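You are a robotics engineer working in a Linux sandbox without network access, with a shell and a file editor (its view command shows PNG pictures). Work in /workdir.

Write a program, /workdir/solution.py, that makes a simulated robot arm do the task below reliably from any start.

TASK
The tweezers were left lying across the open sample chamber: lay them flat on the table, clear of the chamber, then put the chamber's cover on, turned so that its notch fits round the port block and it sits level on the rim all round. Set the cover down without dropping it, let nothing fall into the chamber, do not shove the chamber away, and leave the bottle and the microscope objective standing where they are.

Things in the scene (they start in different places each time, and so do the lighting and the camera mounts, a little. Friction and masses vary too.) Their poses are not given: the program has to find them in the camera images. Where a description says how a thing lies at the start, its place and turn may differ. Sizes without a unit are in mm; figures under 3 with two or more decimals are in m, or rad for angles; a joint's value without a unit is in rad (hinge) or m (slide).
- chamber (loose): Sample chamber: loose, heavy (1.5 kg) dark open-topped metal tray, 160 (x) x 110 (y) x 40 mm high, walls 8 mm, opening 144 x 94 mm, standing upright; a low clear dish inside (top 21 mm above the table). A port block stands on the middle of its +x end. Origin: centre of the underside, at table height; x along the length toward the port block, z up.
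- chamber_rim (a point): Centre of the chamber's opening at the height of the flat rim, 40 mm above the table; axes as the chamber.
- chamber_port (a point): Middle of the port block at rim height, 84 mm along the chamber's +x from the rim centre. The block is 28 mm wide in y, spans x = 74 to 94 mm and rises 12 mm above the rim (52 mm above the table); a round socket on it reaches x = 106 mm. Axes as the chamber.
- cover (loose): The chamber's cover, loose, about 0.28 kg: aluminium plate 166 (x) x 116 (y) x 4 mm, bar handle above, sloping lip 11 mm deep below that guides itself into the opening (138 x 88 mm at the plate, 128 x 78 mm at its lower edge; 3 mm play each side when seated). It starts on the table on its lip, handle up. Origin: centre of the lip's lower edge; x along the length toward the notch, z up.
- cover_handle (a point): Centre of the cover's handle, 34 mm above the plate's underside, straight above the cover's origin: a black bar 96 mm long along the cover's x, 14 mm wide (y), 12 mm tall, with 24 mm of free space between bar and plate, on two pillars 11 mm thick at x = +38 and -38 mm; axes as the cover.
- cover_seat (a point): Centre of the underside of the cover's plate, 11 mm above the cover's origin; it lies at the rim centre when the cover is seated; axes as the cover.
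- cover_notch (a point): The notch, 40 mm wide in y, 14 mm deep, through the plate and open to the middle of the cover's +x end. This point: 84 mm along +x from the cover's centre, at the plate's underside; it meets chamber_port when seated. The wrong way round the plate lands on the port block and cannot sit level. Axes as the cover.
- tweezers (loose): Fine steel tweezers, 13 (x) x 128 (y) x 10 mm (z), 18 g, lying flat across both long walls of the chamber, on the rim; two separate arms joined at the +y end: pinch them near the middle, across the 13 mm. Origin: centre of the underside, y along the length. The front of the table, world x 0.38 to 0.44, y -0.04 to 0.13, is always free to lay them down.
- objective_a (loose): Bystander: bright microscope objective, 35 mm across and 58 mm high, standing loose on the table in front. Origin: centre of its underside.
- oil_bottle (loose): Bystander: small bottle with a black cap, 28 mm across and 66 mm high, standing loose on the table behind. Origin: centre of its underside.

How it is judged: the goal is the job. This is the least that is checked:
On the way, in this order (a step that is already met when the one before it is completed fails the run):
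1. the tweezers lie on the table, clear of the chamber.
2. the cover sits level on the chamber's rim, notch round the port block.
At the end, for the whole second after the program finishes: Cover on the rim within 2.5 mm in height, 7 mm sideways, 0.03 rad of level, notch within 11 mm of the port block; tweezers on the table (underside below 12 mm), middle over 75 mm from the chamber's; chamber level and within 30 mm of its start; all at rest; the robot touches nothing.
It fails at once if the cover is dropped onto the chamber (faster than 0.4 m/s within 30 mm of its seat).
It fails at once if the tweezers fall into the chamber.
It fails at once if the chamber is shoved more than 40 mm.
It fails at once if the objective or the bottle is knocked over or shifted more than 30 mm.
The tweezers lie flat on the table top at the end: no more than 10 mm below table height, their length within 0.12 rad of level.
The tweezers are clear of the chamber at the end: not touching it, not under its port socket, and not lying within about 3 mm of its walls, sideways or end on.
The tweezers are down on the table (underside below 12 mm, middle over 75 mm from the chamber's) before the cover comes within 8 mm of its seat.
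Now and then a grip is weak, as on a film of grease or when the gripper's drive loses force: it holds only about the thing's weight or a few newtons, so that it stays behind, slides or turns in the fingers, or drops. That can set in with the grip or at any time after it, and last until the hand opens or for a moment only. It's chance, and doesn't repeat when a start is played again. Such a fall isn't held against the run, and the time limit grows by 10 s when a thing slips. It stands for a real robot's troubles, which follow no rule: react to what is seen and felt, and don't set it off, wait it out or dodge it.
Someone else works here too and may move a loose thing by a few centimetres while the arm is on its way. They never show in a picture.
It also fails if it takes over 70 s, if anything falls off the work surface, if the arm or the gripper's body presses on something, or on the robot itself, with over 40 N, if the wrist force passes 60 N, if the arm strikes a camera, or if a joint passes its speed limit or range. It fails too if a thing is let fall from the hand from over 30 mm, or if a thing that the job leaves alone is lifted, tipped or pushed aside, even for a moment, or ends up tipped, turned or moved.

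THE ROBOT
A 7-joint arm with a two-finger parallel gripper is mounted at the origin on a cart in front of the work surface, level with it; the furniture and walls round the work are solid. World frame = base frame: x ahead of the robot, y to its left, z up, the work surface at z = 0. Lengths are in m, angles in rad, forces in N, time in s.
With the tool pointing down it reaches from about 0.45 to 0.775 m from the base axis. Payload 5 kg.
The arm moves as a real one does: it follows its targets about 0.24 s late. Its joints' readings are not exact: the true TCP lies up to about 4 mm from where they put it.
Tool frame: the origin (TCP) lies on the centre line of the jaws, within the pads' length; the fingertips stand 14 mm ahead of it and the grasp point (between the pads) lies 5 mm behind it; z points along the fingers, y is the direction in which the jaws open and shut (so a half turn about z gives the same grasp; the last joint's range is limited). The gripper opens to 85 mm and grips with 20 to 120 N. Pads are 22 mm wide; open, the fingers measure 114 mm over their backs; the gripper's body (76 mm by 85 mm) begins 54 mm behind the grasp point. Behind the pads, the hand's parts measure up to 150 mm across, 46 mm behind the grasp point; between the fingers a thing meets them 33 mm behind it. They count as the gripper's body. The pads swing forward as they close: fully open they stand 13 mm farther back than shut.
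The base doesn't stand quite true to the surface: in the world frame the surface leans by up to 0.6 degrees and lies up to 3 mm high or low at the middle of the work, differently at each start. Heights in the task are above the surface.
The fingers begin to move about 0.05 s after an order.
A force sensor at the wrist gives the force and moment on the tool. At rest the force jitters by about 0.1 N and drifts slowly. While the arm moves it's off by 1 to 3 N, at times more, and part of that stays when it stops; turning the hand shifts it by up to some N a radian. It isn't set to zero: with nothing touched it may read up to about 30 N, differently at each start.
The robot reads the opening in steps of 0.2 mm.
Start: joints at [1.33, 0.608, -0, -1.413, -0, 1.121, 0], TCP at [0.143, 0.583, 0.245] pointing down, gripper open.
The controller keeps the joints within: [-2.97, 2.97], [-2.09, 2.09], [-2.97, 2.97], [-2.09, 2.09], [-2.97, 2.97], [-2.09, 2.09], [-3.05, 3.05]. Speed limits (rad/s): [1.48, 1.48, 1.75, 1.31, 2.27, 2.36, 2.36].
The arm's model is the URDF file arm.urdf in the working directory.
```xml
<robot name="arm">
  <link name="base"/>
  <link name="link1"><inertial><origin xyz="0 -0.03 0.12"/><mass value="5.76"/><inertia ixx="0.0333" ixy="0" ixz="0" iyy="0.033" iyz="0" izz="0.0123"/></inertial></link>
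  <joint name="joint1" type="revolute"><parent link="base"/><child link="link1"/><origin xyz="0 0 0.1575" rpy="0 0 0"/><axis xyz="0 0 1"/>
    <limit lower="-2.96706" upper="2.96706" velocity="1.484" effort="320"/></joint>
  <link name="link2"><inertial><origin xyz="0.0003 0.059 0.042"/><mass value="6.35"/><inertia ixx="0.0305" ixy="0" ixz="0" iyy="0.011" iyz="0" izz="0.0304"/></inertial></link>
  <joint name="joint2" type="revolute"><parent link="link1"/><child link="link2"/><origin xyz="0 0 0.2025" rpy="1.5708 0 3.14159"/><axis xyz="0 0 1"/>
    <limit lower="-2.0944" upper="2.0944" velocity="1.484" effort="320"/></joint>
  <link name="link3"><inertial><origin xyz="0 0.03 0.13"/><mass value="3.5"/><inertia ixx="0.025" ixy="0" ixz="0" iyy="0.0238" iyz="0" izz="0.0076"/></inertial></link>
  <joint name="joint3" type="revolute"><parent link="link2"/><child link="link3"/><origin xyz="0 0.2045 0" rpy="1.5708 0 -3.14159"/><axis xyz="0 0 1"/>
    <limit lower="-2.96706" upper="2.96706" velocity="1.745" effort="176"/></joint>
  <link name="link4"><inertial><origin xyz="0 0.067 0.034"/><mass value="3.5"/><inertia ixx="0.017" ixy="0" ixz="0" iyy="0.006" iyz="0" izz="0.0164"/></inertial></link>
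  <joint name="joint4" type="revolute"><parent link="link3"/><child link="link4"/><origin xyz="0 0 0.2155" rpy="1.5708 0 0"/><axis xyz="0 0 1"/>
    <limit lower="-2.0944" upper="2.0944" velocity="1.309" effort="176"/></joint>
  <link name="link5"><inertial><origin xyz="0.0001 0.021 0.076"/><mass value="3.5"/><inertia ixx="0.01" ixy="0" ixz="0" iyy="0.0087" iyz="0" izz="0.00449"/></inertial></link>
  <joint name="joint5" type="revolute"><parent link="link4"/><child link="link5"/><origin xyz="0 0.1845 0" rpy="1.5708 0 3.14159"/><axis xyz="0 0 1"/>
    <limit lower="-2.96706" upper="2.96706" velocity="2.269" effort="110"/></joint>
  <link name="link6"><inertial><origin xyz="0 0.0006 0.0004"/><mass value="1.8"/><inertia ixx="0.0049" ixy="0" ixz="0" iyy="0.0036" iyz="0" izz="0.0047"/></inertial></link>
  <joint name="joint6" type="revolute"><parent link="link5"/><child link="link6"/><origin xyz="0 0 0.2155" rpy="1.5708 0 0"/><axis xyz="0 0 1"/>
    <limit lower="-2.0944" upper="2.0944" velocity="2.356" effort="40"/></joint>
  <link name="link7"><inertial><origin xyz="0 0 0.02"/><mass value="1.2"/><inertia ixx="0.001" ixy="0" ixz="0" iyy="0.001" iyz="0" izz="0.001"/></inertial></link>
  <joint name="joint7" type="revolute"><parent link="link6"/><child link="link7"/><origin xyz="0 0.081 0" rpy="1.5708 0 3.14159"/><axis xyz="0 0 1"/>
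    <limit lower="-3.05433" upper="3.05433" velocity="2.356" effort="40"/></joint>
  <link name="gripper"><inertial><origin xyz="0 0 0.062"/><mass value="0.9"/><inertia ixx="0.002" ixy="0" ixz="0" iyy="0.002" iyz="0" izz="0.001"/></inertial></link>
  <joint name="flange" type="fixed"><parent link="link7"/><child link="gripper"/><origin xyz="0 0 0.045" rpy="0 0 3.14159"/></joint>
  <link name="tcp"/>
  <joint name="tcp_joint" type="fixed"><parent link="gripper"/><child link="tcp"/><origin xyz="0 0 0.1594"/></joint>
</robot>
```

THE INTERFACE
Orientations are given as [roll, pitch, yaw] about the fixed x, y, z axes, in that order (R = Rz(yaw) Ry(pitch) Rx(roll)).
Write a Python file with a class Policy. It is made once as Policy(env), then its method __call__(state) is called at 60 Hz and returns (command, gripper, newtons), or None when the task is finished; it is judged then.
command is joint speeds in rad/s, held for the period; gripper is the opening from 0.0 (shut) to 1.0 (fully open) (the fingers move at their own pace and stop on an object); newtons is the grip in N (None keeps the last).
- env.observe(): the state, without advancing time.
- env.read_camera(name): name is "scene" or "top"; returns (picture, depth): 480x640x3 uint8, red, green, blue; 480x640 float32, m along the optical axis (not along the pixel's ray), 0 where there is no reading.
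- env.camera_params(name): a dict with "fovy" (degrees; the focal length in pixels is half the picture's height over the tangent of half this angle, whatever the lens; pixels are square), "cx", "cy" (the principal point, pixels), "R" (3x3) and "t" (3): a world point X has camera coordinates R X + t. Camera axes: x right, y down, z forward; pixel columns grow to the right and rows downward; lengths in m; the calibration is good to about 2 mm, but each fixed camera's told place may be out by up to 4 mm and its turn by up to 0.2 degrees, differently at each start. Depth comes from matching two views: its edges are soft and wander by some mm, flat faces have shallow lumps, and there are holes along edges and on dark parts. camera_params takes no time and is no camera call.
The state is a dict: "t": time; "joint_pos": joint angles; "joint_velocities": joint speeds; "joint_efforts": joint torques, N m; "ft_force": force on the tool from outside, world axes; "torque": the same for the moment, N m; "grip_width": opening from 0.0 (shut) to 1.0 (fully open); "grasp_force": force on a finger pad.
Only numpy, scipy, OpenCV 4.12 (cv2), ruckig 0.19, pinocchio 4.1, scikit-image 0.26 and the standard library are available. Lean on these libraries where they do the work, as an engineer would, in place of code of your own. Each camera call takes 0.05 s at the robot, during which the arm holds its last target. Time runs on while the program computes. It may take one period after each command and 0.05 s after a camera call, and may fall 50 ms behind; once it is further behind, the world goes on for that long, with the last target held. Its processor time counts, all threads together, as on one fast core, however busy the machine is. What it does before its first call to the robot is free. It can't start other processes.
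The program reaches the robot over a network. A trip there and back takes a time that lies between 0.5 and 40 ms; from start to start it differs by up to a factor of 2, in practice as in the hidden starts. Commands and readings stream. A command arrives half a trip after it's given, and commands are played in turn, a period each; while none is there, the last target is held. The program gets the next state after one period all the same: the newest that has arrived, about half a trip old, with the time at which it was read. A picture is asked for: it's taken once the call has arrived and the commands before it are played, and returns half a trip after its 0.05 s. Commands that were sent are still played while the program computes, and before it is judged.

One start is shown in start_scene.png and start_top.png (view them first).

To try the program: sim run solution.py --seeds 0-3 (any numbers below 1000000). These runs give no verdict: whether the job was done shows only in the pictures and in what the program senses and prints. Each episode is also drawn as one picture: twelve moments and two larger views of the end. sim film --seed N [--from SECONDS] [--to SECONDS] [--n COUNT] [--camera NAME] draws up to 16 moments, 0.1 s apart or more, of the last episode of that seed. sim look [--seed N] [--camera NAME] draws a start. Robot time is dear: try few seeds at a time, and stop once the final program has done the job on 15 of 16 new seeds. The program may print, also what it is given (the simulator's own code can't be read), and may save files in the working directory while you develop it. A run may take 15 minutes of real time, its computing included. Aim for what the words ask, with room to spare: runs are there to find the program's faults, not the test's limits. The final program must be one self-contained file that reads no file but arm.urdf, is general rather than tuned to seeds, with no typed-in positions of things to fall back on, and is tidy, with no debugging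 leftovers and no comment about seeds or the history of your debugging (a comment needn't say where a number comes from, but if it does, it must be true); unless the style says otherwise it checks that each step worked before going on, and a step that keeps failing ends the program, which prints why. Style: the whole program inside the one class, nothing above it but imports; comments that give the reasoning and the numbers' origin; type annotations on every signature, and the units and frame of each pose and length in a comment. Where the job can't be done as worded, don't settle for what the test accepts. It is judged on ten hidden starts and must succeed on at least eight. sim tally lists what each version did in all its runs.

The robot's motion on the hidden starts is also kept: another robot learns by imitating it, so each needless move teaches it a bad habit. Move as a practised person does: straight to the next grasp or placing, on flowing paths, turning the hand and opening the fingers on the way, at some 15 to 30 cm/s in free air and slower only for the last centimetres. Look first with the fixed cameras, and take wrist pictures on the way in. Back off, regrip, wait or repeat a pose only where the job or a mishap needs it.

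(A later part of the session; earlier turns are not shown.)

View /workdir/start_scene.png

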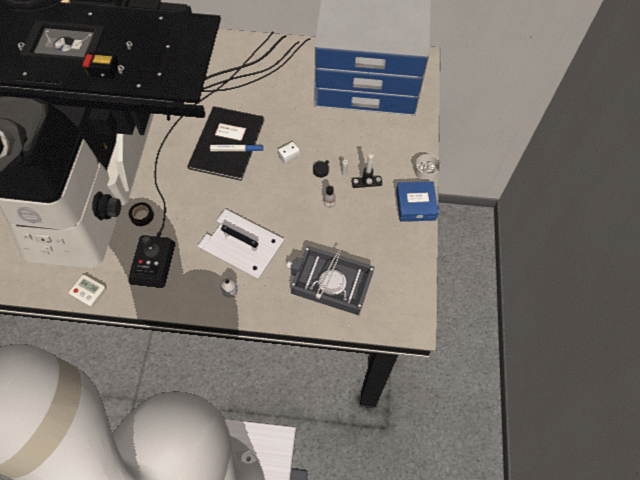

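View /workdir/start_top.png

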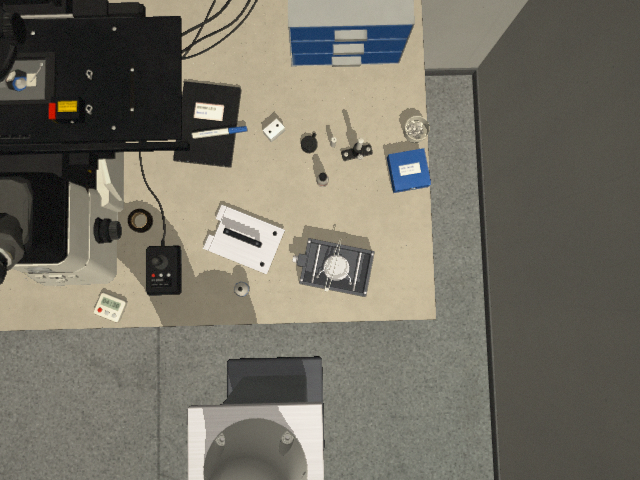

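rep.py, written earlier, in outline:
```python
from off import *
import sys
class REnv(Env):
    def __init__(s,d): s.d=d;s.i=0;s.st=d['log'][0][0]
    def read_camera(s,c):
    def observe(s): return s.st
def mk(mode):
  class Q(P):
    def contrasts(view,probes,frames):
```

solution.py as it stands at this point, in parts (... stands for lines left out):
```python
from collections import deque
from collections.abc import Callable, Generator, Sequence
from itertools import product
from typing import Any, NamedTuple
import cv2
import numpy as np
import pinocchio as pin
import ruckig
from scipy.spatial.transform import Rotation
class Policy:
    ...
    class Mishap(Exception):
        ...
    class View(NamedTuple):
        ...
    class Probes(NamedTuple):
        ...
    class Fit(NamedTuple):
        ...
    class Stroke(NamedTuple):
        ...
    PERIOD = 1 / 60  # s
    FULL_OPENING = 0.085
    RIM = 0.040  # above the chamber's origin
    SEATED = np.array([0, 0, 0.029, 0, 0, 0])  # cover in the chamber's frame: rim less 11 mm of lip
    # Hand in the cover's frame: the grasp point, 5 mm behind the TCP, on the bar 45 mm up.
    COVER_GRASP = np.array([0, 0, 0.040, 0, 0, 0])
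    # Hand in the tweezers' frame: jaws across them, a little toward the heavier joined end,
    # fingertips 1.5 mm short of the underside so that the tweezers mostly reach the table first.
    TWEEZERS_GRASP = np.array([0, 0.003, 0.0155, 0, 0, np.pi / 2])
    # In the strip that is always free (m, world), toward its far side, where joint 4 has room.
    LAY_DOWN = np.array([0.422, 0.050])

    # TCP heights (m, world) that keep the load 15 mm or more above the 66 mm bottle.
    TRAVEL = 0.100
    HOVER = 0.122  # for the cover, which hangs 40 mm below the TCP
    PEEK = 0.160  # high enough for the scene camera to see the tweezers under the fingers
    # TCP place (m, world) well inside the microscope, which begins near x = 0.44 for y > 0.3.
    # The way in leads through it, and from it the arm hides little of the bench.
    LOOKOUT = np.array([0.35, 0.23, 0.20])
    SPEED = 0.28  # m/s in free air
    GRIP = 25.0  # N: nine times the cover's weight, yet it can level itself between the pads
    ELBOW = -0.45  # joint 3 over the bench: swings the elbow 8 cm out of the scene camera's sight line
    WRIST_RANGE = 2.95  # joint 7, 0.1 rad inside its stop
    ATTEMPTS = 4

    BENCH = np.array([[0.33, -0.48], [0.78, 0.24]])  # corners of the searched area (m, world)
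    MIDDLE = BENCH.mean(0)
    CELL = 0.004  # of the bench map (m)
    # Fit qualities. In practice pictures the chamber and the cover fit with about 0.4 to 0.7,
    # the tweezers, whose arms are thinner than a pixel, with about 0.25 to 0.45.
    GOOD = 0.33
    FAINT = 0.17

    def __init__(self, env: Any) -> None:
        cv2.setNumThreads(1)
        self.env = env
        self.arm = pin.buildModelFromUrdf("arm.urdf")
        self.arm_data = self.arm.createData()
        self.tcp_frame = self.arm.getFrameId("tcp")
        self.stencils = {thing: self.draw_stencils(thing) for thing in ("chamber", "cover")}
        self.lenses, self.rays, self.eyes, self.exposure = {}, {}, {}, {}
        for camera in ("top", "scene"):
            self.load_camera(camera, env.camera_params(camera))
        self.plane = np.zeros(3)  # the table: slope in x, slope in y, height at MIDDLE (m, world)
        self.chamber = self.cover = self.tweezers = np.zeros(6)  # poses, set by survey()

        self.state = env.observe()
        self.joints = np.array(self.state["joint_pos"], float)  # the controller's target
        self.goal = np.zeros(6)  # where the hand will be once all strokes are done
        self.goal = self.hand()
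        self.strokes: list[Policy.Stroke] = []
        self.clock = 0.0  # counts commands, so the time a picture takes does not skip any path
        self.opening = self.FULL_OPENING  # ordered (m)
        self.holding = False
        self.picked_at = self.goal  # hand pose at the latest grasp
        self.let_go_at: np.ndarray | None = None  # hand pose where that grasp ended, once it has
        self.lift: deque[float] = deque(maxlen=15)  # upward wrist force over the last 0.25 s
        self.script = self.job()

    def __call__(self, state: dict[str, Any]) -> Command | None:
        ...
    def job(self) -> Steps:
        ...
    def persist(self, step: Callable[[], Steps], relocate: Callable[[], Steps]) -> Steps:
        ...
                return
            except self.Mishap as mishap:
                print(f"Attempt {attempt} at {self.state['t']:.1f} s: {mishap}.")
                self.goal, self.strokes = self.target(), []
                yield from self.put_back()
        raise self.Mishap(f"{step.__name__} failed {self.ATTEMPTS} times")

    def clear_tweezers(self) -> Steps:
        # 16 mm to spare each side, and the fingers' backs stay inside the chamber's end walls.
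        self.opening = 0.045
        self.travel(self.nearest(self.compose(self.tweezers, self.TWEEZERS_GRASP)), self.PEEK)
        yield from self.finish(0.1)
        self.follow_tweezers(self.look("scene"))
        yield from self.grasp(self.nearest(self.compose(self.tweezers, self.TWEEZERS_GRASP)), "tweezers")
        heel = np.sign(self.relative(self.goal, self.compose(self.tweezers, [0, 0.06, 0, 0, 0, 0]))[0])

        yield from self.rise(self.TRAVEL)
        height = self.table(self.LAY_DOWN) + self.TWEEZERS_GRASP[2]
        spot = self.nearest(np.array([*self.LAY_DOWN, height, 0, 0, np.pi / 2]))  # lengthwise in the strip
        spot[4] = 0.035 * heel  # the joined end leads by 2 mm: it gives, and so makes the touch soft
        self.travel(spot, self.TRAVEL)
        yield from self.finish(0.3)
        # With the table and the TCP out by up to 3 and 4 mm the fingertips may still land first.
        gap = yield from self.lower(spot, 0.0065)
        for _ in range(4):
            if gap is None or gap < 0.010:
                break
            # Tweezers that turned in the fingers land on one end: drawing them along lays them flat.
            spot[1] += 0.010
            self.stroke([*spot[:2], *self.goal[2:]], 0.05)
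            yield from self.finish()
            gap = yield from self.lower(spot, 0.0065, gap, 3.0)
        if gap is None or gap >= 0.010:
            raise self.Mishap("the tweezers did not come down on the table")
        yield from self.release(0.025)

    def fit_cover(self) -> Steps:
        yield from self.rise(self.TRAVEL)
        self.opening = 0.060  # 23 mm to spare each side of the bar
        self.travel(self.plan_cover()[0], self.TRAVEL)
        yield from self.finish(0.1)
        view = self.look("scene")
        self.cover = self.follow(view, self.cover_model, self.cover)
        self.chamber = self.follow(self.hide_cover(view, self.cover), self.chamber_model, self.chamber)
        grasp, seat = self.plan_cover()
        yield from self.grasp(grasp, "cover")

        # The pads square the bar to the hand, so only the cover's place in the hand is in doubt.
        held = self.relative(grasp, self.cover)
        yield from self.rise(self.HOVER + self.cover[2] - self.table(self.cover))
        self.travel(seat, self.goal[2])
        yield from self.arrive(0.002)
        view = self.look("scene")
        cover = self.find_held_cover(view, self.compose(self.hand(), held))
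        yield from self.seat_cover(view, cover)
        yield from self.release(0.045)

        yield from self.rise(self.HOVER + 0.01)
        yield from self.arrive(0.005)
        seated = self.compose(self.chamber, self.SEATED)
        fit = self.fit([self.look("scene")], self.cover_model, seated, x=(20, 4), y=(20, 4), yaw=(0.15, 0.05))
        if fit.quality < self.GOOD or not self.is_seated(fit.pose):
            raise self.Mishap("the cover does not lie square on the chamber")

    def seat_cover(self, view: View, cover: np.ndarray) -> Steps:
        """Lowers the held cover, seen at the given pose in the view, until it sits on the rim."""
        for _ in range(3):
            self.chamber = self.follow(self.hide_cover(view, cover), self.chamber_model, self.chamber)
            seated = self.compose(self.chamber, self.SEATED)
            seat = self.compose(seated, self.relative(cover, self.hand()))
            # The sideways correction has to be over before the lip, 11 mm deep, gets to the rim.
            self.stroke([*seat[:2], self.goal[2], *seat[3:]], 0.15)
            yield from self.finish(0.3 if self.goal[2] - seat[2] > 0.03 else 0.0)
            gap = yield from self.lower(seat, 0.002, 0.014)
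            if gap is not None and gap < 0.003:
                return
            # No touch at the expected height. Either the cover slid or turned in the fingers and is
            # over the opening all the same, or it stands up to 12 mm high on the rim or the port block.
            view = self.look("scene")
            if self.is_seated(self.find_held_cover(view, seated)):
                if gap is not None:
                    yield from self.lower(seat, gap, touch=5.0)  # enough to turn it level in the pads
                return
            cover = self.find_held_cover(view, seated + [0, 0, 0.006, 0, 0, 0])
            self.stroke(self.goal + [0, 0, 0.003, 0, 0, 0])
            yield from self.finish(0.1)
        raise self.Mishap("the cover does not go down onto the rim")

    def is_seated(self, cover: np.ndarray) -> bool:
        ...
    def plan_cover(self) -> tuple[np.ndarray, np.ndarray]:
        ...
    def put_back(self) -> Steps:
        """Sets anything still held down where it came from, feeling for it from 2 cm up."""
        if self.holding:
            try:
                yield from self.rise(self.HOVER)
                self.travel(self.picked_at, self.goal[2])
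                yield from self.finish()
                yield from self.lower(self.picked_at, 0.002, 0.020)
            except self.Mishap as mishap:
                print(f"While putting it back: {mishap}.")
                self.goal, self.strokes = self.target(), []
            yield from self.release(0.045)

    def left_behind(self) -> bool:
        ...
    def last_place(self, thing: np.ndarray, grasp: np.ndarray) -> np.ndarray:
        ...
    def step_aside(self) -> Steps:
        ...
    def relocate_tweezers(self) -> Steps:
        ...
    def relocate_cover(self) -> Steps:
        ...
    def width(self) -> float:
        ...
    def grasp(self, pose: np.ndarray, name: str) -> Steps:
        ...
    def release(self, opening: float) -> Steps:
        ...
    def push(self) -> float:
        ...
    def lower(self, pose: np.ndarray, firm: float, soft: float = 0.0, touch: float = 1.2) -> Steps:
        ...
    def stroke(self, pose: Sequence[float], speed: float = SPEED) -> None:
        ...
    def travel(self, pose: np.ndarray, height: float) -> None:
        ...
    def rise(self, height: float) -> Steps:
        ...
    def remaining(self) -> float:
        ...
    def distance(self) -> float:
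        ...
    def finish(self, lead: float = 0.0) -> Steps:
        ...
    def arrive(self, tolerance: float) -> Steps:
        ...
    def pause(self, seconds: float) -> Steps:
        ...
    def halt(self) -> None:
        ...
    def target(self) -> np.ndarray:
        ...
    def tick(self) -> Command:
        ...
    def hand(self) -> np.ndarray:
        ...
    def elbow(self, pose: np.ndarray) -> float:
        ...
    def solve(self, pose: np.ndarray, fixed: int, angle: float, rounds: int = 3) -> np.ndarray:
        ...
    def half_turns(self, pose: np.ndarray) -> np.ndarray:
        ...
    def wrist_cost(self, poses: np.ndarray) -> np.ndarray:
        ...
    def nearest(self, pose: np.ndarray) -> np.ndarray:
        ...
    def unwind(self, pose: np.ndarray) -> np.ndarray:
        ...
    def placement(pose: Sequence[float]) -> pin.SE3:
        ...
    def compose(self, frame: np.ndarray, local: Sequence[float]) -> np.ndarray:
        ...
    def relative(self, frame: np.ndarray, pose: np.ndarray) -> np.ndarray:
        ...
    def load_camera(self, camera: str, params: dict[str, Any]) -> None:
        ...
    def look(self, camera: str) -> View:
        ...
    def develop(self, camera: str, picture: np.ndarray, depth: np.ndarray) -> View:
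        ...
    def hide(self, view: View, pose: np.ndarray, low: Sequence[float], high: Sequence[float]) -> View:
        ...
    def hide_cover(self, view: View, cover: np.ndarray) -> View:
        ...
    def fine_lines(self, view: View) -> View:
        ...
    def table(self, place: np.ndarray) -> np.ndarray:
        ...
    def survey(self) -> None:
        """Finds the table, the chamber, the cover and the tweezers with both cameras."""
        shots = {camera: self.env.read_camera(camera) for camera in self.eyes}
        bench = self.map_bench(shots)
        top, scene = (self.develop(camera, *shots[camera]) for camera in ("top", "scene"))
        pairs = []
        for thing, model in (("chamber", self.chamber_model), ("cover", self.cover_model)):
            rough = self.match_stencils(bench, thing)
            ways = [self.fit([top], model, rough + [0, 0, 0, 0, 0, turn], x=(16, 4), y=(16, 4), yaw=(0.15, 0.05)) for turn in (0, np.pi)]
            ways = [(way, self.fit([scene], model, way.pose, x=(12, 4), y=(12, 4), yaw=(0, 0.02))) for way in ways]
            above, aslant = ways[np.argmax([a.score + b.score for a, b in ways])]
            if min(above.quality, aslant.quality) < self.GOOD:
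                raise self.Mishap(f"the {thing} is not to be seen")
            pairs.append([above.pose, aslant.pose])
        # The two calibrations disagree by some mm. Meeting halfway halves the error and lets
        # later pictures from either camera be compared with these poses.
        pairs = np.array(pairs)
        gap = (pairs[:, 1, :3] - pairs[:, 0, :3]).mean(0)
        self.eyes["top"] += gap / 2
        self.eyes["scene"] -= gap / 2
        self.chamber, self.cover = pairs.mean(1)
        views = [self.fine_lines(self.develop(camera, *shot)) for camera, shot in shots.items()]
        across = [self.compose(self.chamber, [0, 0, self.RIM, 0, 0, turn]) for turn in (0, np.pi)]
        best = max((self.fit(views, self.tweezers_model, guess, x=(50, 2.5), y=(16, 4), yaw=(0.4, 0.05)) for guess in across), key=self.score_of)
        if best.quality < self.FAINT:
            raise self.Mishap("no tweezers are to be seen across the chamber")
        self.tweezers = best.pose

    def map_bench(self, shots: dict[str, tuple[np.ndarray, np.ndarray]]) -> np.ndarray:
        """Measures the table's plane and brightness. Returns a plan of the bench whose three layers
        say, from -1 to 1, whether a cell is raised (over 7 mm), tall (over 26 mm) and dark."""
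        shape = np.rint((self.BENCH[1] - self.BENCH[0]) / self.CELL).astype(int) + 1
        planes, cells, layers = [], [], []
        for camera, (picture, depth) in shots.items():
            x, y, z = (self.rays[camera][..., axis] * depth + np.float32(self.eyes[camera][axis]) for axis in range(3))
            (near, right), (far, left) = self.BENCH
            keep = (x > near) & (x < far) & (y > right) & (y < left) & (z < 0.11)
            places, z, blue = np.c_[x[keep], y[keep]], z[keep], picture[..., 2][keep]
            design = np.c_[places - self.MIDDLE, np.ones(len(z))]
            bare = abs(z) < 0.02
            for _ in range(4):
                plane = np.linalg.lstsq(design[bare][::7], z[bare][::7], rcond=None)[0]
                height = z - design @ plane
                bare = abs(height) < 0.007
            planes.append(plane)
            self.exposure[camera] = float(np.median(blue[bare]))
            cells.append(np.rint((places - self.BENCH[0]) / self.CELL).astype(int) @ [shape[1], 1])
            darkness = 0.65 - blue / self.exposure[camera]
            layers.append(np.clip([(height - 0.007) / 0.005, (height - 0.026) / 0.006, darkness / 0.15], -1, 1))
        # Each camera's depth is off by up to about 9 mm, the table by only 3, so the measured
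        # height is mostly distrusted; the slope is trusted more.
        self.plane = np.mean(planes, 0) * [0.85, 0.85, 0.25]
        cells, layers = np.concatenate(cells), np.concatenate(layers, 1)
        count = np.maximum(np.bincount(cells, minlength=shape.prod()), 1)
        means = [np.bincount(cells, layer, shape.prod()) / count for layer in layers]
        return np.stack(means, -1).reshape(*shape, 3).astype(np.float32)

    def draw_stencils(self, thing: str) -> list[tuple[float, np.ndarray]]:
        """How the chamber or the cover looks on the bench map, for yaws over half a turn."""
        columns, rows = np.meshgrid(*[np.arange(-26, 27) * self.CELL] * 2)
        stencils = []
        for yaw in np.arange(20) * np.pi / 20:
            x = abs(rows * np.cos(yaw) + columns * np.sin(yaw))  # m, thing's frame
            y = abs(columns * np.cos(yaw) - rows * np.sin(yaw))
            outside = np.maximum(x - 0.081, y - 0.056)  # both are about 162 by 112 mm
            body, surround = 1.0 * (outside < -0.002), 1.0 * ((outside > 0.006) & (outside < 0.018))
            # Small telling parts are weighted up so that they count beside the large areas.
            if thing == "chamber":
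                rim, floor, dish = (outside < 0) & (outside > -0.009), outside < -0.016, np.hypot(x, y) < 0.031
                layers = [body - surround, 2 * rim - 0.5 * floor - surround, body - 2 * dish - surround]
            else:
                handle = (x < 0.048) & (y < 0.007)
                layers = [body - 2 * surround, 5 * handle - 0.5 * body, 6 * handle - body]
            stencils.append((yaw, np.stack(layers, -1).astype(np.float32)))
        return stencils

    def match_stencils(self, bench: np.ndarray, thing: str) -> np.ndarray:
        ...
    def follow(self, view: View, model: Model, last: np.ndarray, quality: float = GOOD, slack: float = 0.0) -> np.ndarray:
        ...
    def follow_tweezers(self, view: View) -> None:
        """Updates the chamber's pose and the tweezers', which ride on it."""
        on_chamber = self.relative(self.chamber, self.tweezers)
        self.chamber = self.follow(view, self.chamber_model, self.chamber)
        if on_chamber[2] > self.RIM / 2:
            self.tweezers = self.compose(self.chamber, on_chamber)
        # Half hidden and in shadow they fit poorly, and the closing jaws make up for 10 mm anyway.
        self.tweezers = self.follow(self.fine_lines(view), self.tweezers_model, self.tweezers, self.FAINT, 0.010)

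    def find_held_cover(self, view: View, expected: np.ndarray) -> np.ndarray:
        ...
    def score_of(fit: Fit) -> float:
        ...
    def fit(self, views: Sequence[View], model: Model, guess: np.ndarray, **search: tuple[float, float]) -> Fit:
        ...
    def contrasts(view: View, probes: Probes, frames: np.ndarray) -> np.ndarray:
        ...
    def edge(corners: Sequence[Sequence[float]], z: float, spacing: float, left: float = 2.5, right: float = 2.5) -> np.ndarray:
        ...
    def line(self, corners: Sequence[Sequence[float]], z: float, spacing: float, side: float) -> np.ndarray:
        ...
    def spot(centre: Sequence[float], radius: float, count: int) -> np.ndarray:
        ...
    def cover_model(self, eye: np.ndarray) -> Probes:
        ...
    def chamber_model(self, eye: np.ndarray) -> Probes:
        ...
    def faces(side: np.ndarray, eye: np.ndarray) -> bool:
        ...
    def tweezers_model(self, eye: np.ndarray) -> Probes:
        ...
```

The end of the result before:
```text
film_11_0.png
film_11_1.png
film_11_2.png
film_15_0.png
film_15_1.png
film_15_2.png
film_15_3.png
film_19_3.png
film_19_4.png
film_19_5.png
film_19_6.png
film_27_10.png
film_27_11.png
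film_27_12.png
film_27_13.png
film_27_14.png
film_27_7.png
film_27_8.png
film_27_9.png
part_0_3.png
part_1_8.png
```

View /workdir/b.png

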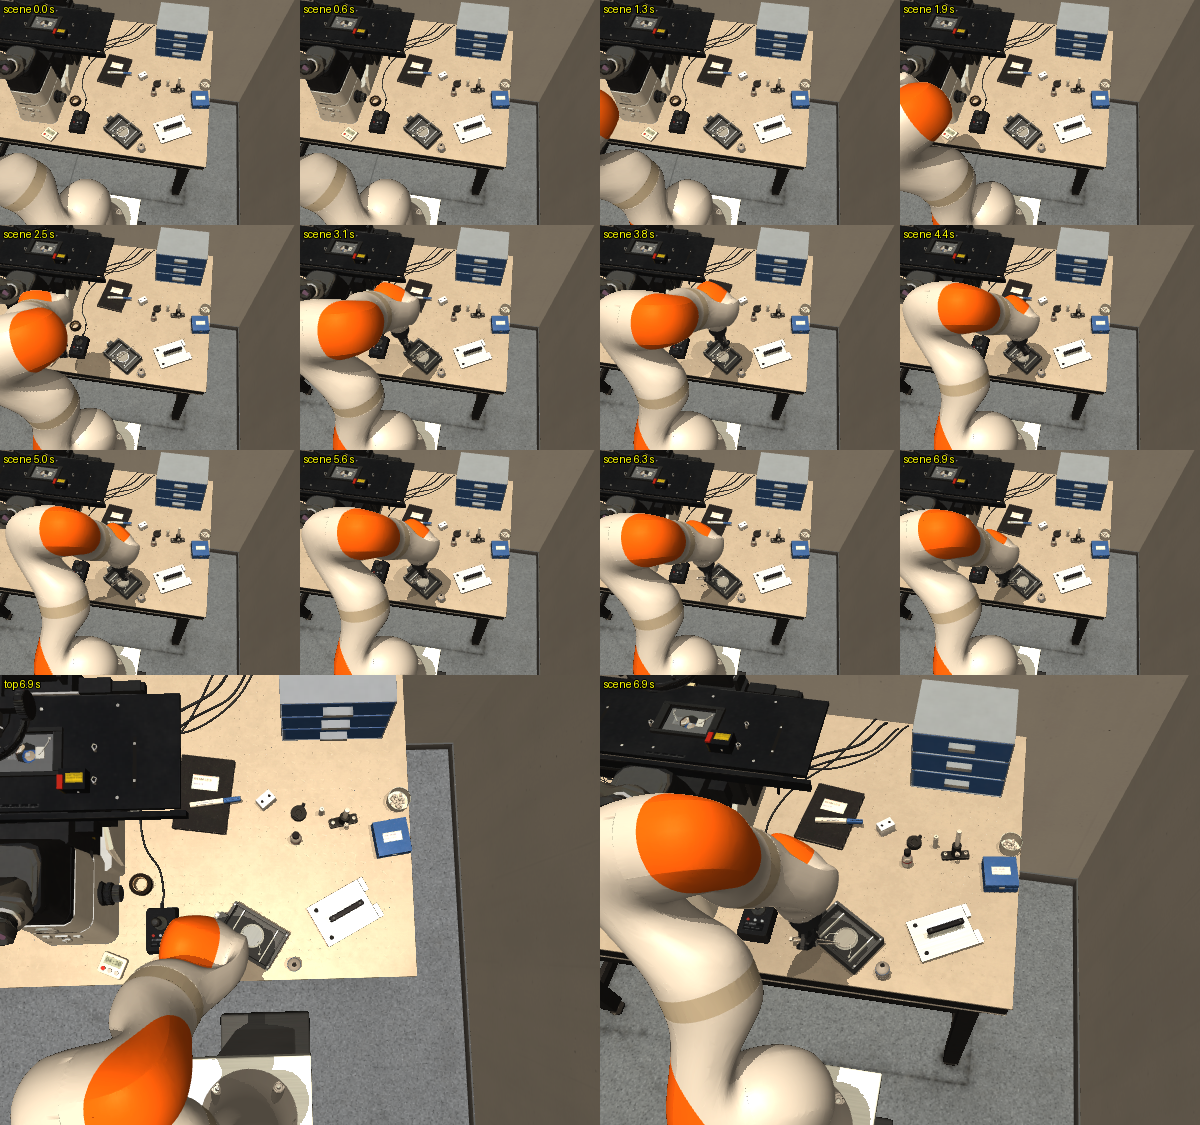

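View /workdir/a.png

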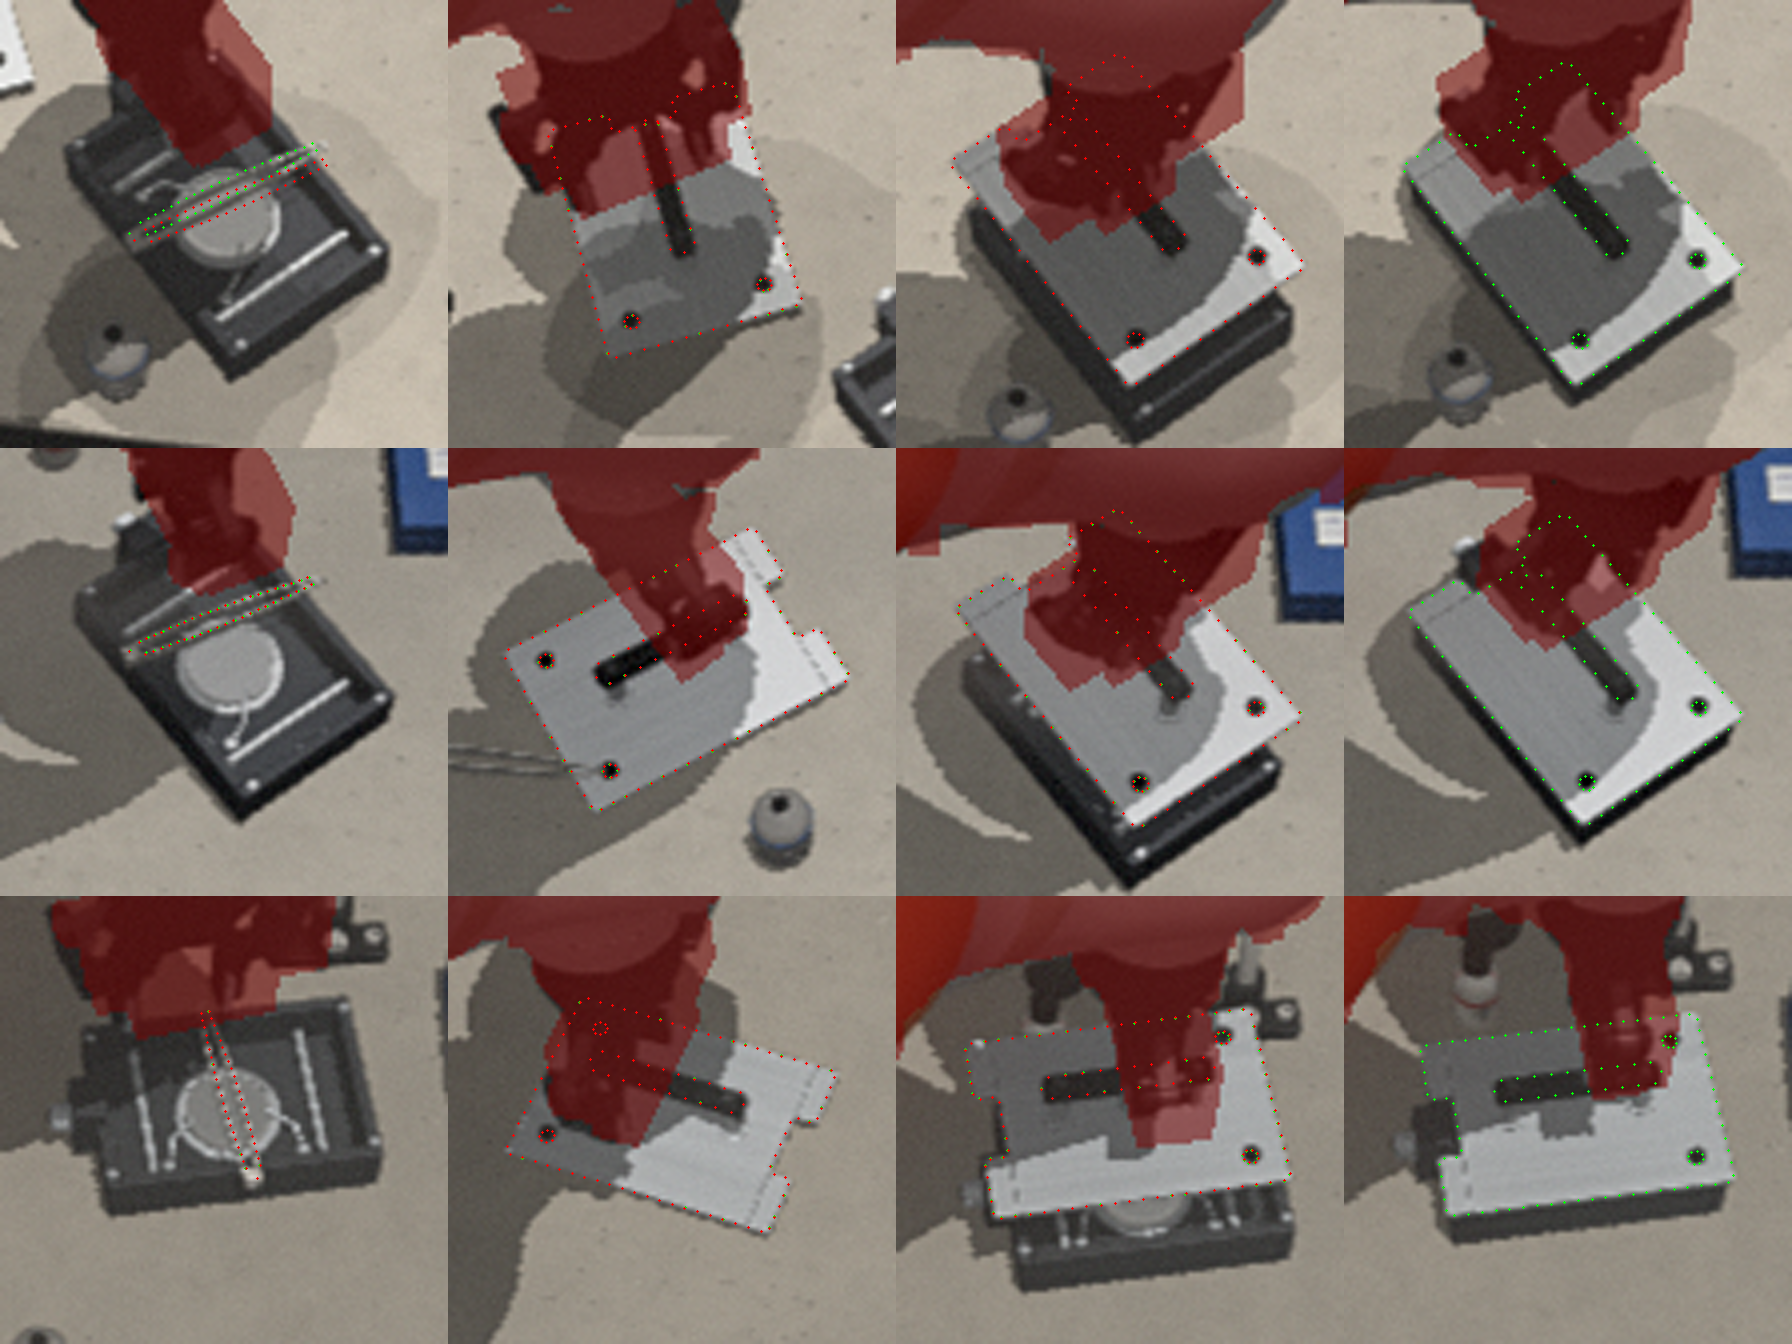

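```bash
cd /workdir; python - <<'E'
exec(open('ed.py').read())
between("    # In the strip that is always free","\n    # TCP heights","")
between("    def clear_tweezers","    def fit_cover",'''    def clear_tweezers(self) -> Steps:
        # 18 mm to spare each side, and the fingers' backs stay inside the chamber's end walls.
        self.opening = 0.050
        self.travel(self.nearest(self.compose(self.tweezers, self.TWEEZERS_GRASP)), self.PEEK)
        yield from self.finish(0.1)
        self.follow_tweezers(self.look("scene"))
        grasp = self.nearest(self.compose(self.tweezers, self.TWEEZERS_GRASP))
        yield from self.grasp(grasp, "tweezers")

        spot = self.choose_spot()
        heel = self.relative(grasp, self.compose(self.tweezers, [0, 0.06, 0, 0, 0, 0]))
        spot[4] = np.copysign(0.035, heel[0])  # the joined end leads by 2 mm: it gives, so the touch is soft
        yield from self.rise(self.TRAVEL)
        self.travel(spot, self.TRAVEL)
        yield from self.finish(0.3)
        # With the table and the TCP out by up to 3 and 4 mm the fingertips may still land first.
        gap = yield from self.lower(spot, 0.007)
        as_expected = gap is not None and gap < 0.009
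        for _ in range(4):
            if gap is None or gap < 0.009:
                break
            # Tweezers that turned in the fingers land on one end: drawing them along lays them flat.
            spot[:2] += 0.008 * np.array([np.cos(spot[5]), np.sin(spot[5])])
            self.stroke([*spot[:2], *self.goal[2:]], 0.05)
            yield from self.finish()
            gap = yield from self.lower(spot, 0.007, gap, 3.0)
        if gap is not None and gap > 0.020:
            raise self.Mishap("the tweezers do not come down to the table")
        yield from self.release(0.030)
        if not as_expected:
            raise self.Mishap("the tweezers did not touch down at the table's height")

    def choose_spot(self) -> np.ndarray:
        """The hand pose for laying the held tweezers down: on bare table, on the way to the cover.
        The strip said to be free is not relied on, for the chamber or the cover can reach into it."""
        taken = self.taken.copy()
        for thing in (self.chamber, self.cover):  # either may have moved since the survey
            corners = [self.compose(thing, [x, y, 0, 0, 0, 0])[:2] for x, y in product((-0.083, 0.095), (-0.058, 0.058))]
            cv2.fillConvexPoly(taken, cv2.convexHull(self.cell(np.array(corners))[:, ::-1].copy()), 1)
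        room = self.CELL * cv2.distanceTransform(1 - taken, cv2.DIST_L2, 5)  # to the nearest thing or edge
        places = self.BENCH[0] + self.CELL * np.argwhere(room > 0.04)[::3]
        reach = np.linalg.norm(places, axis=1)
        places = places[(reach > 0.44) & (reach < 0.70)]  # joint 4 meets its stop at 0.41 m
        if not len(places):
            raise self.Mishap("there is no room on the table for the tweezers")
        turns = np.linspace(-np.pi / 2, np.pi / 2, 13)
        headings = np.c_[np.cos(self.goal[5] + turns), np.sin(self.goal[5] + turns)]
        tweezers = places[:, None, None] + headings[:, None] * np.linspace(-0.064, 0.064, 7)[:, None]
        route = places[:, None] + (self.goal[:2] - places)[:, None] * np.linspace(0, 1, 9)[:, None]
        at_hand, at_tweezers, on_route = (room[tuple(np.moveaxis(self.cell(p), -1, 0))] for p in (places, tweezers, route))
        # The hand needs 75 mm round it, the tweezers 55 mm in case someone shifts a neighbour.
        cramped = np.maximum(0.075 - at_hand, 0)[:, None] + np.maximum(0.055 - at_tweezers.min(-1), 0)
        carry = np.linalg.norm(places - self.goal[:2], axis=1)
        # The stretch over other things counts double: if the tweezers drop, it should be onto the table.
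        length = carry * (1 + (on_route == 0).mean(-1)) + np.linalg.norm(places - self.cover[:2], axis=1)
        place, turn = np.unravel_index(np.argmin(20 * cramped + length[:, None] + 0.05 * abs(turns)), cramped.shape)
        height = self.table(places[place]) + self.TWEEZERS_GRASP[2]
        return self.nearest(np.array([*places[place], height, 0, 0, self.goal[5] + turns[turn]]))

''')
R("        self.chamber = self.cover = self.tweezers = np.zeros(6)  # poses, set by survey()\n","""        self.chamber = self.cover = self.tweezers = np.zeros(6)  # poses, set by survey()
        self.taken = np.zeros((0, 0), np.uint8)  # bench map, 1 where there is no bare table
""")
R("        bench = self.map_bench(shots)\n","""        bench = self.map_bench(shots)
        self.taken = (cv2.blur(bench[..., 0], (3, 3)) > -0.2).astype(np.uint8)  # raised, or beyond the edge
        self.taken[[0, -1]] = self.taken[:, [0, -1]] = 1
""")
R("(y < left) & (z < 0.11)","(y < left) & (z > -0.03) & (z < 0.11)")
R("np.rint((places - self.BENCH[0]) / self.CELL).astype(int) @ [shape[1], 1]","self.cell(places) @ [self.MAP_SHAPE[1], 1]")
R("        shape = np.rint((self.BENCH[1] - self.BENCH[0]) / self.CELL).astype(int) + 1\n","")
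s=s.replace("shape.prod()","self.MAP_SHAPE.prod()").replace("reshape(*shape, 3)","reshape(*self.MAP_SHAPE, 3)")
R("    CELL = 0.004  # of the bench map (m)\n","    CELL = 0.004  # of the bench map (m)\n    MAP_SHAPE = np.rint((BENCH[1] - BENCH[0]) / CELL).astype(int) + 1\n")
R("    def draw_stencils",'''    def cell(self, places: np.ndarray) -> np.ndarray:
        """Row and column on the bench map of places (m, world)."""
        return np.clip(np.rint((places - self.BENCH[0]) / self.CELL), 0, self.MAP_SHAPE - 1).astype(np.int32)

    def draw_stencils''')
R("and dark.\"\"\"","and dark.\n        Cells that neither camera sees are 0.\"\"\"")
R("""        # Half hidden and in shadow they fit poorly, and the closing jaws make up for 10 mm anyway.""","""        # In the hand's shadow one arm can pass for the other, so less than their width is no news.""")
R("self.FAINT, 0.010)","self.FAINT, 0.013)")
R("self.lower(seat, 0.002, 0.014)","self.lower(seat, 0.0035, 0.014)")
R("gap < 0.003:","gap < 0.0045:")
R("self.lower(self.picked_at, 0.002, 0.020)","self.lower(self.picked_at, 0.003, 0.020)")
save()
E
cat > spot.py <<'E'
from rep import *
ims=[]
DD=[(Env(d),d['top'][0][0]) for d in D[4:6]]
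for f in sorted(glob.glob('data/r*.pkl')):
    d=pickle.load(open(f,'rb'));DD.append((REnv(d),d['shots'][0][1][0]))
for e,im in DD:
    p=P(e);p.quiet=True;p.survey();p.joints=p.solve(np.array([.55,0,.1,0,0,.5]),2,-.4,20);p.goal=np.array([.55,0,.1,0,0,.5]);p.goal=p.nearest(p.compose(p.tweezers,p.TWEEZERS_GRASP))
    t=time.process_time();s=p.choose_spot();print(s,time.process_time()-t)
    o=ortho(im,e.d['top_p'],0,.33,.7801,-.48,.2401,.0015)[...,::-1].copy()
    tk=cv2.resize(p.taken[::-1,::-1],o.shape[1::-1],interpolation=0);o[tk>0,1]//=2
    px=lambda q:(int((.24-q[1])/.0015),int((.78-q[0])/.0015));h=.064*np.array([np.cos(s[5]),np.sin(s[5])])
    cv2.line(o,px(s[:2]-h),px(s[:2]+h),(255,0,0),5);cv2.line(o,px(s),px(p.goal),(0,200,0),1);ims.append(o)
while len(ims)%4: ims.append(ims[0]*0)
cv2.imwrite('a.png',np.vstack([np.hstack(ims[i:i+4]) for i in range(0,len(ims),4)]))
E
python spot.py
```

View /workdir/a.png

```text
[ 0.514  -0.184   0.0147 -0.     -0.     -0.7508] 0.00860881300000016
[0.442  0.02   0.0172 0.     0.     1.8552] 0.006564651999999782
[ 0.574  -0.24    0.0146  0.      0.      2.0139] 0.006823423000000162
[ 0.47   -0.244   0.0137  0.      0.      1.1546] 0.007659053000000249
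[ 0.598  -0.22    0.0164  0.      0.      2.0116] 0.005789452999999778
[ 0.678  -0.068   0.0165  0.      0.     -2.2481] 0.006577923000000041
[ 0.418  -0.208   0.0151  0.      0.      1.7136] 0.007269932999999895
[ 0.442  -0.204   0.0148  0.      0.      1.0237] 0.00812182299999975
[0.446  0.056  0.0172 0.     0.     2.285 ] 0.007426263000000155
[ 0.45   -0.004   0.0164  0.      0.     -0.7773] 0.008133023000000072
[ 0.454  -0.016   0.0141  0.      0.     -0.5656] 0.006251652999999635
[ 0.546  -0.208   0.0146 -0.     -0.     -0.7508] 0.006536211999999431
[ 0.65   -0.008   0.0166  0.      0.     -1.011 ] 0.005759452000000387
[ 0.578  -0.256   0.0157  0.      0.      1.3787] 0.007615493000000306
[ 0.634  -0.22    0.0138  0.      0.      1.9787] 0.0067858919999999046
[0.454  0.028  0.0172 0.     0.     1.5952] 0.006470572000000452
```

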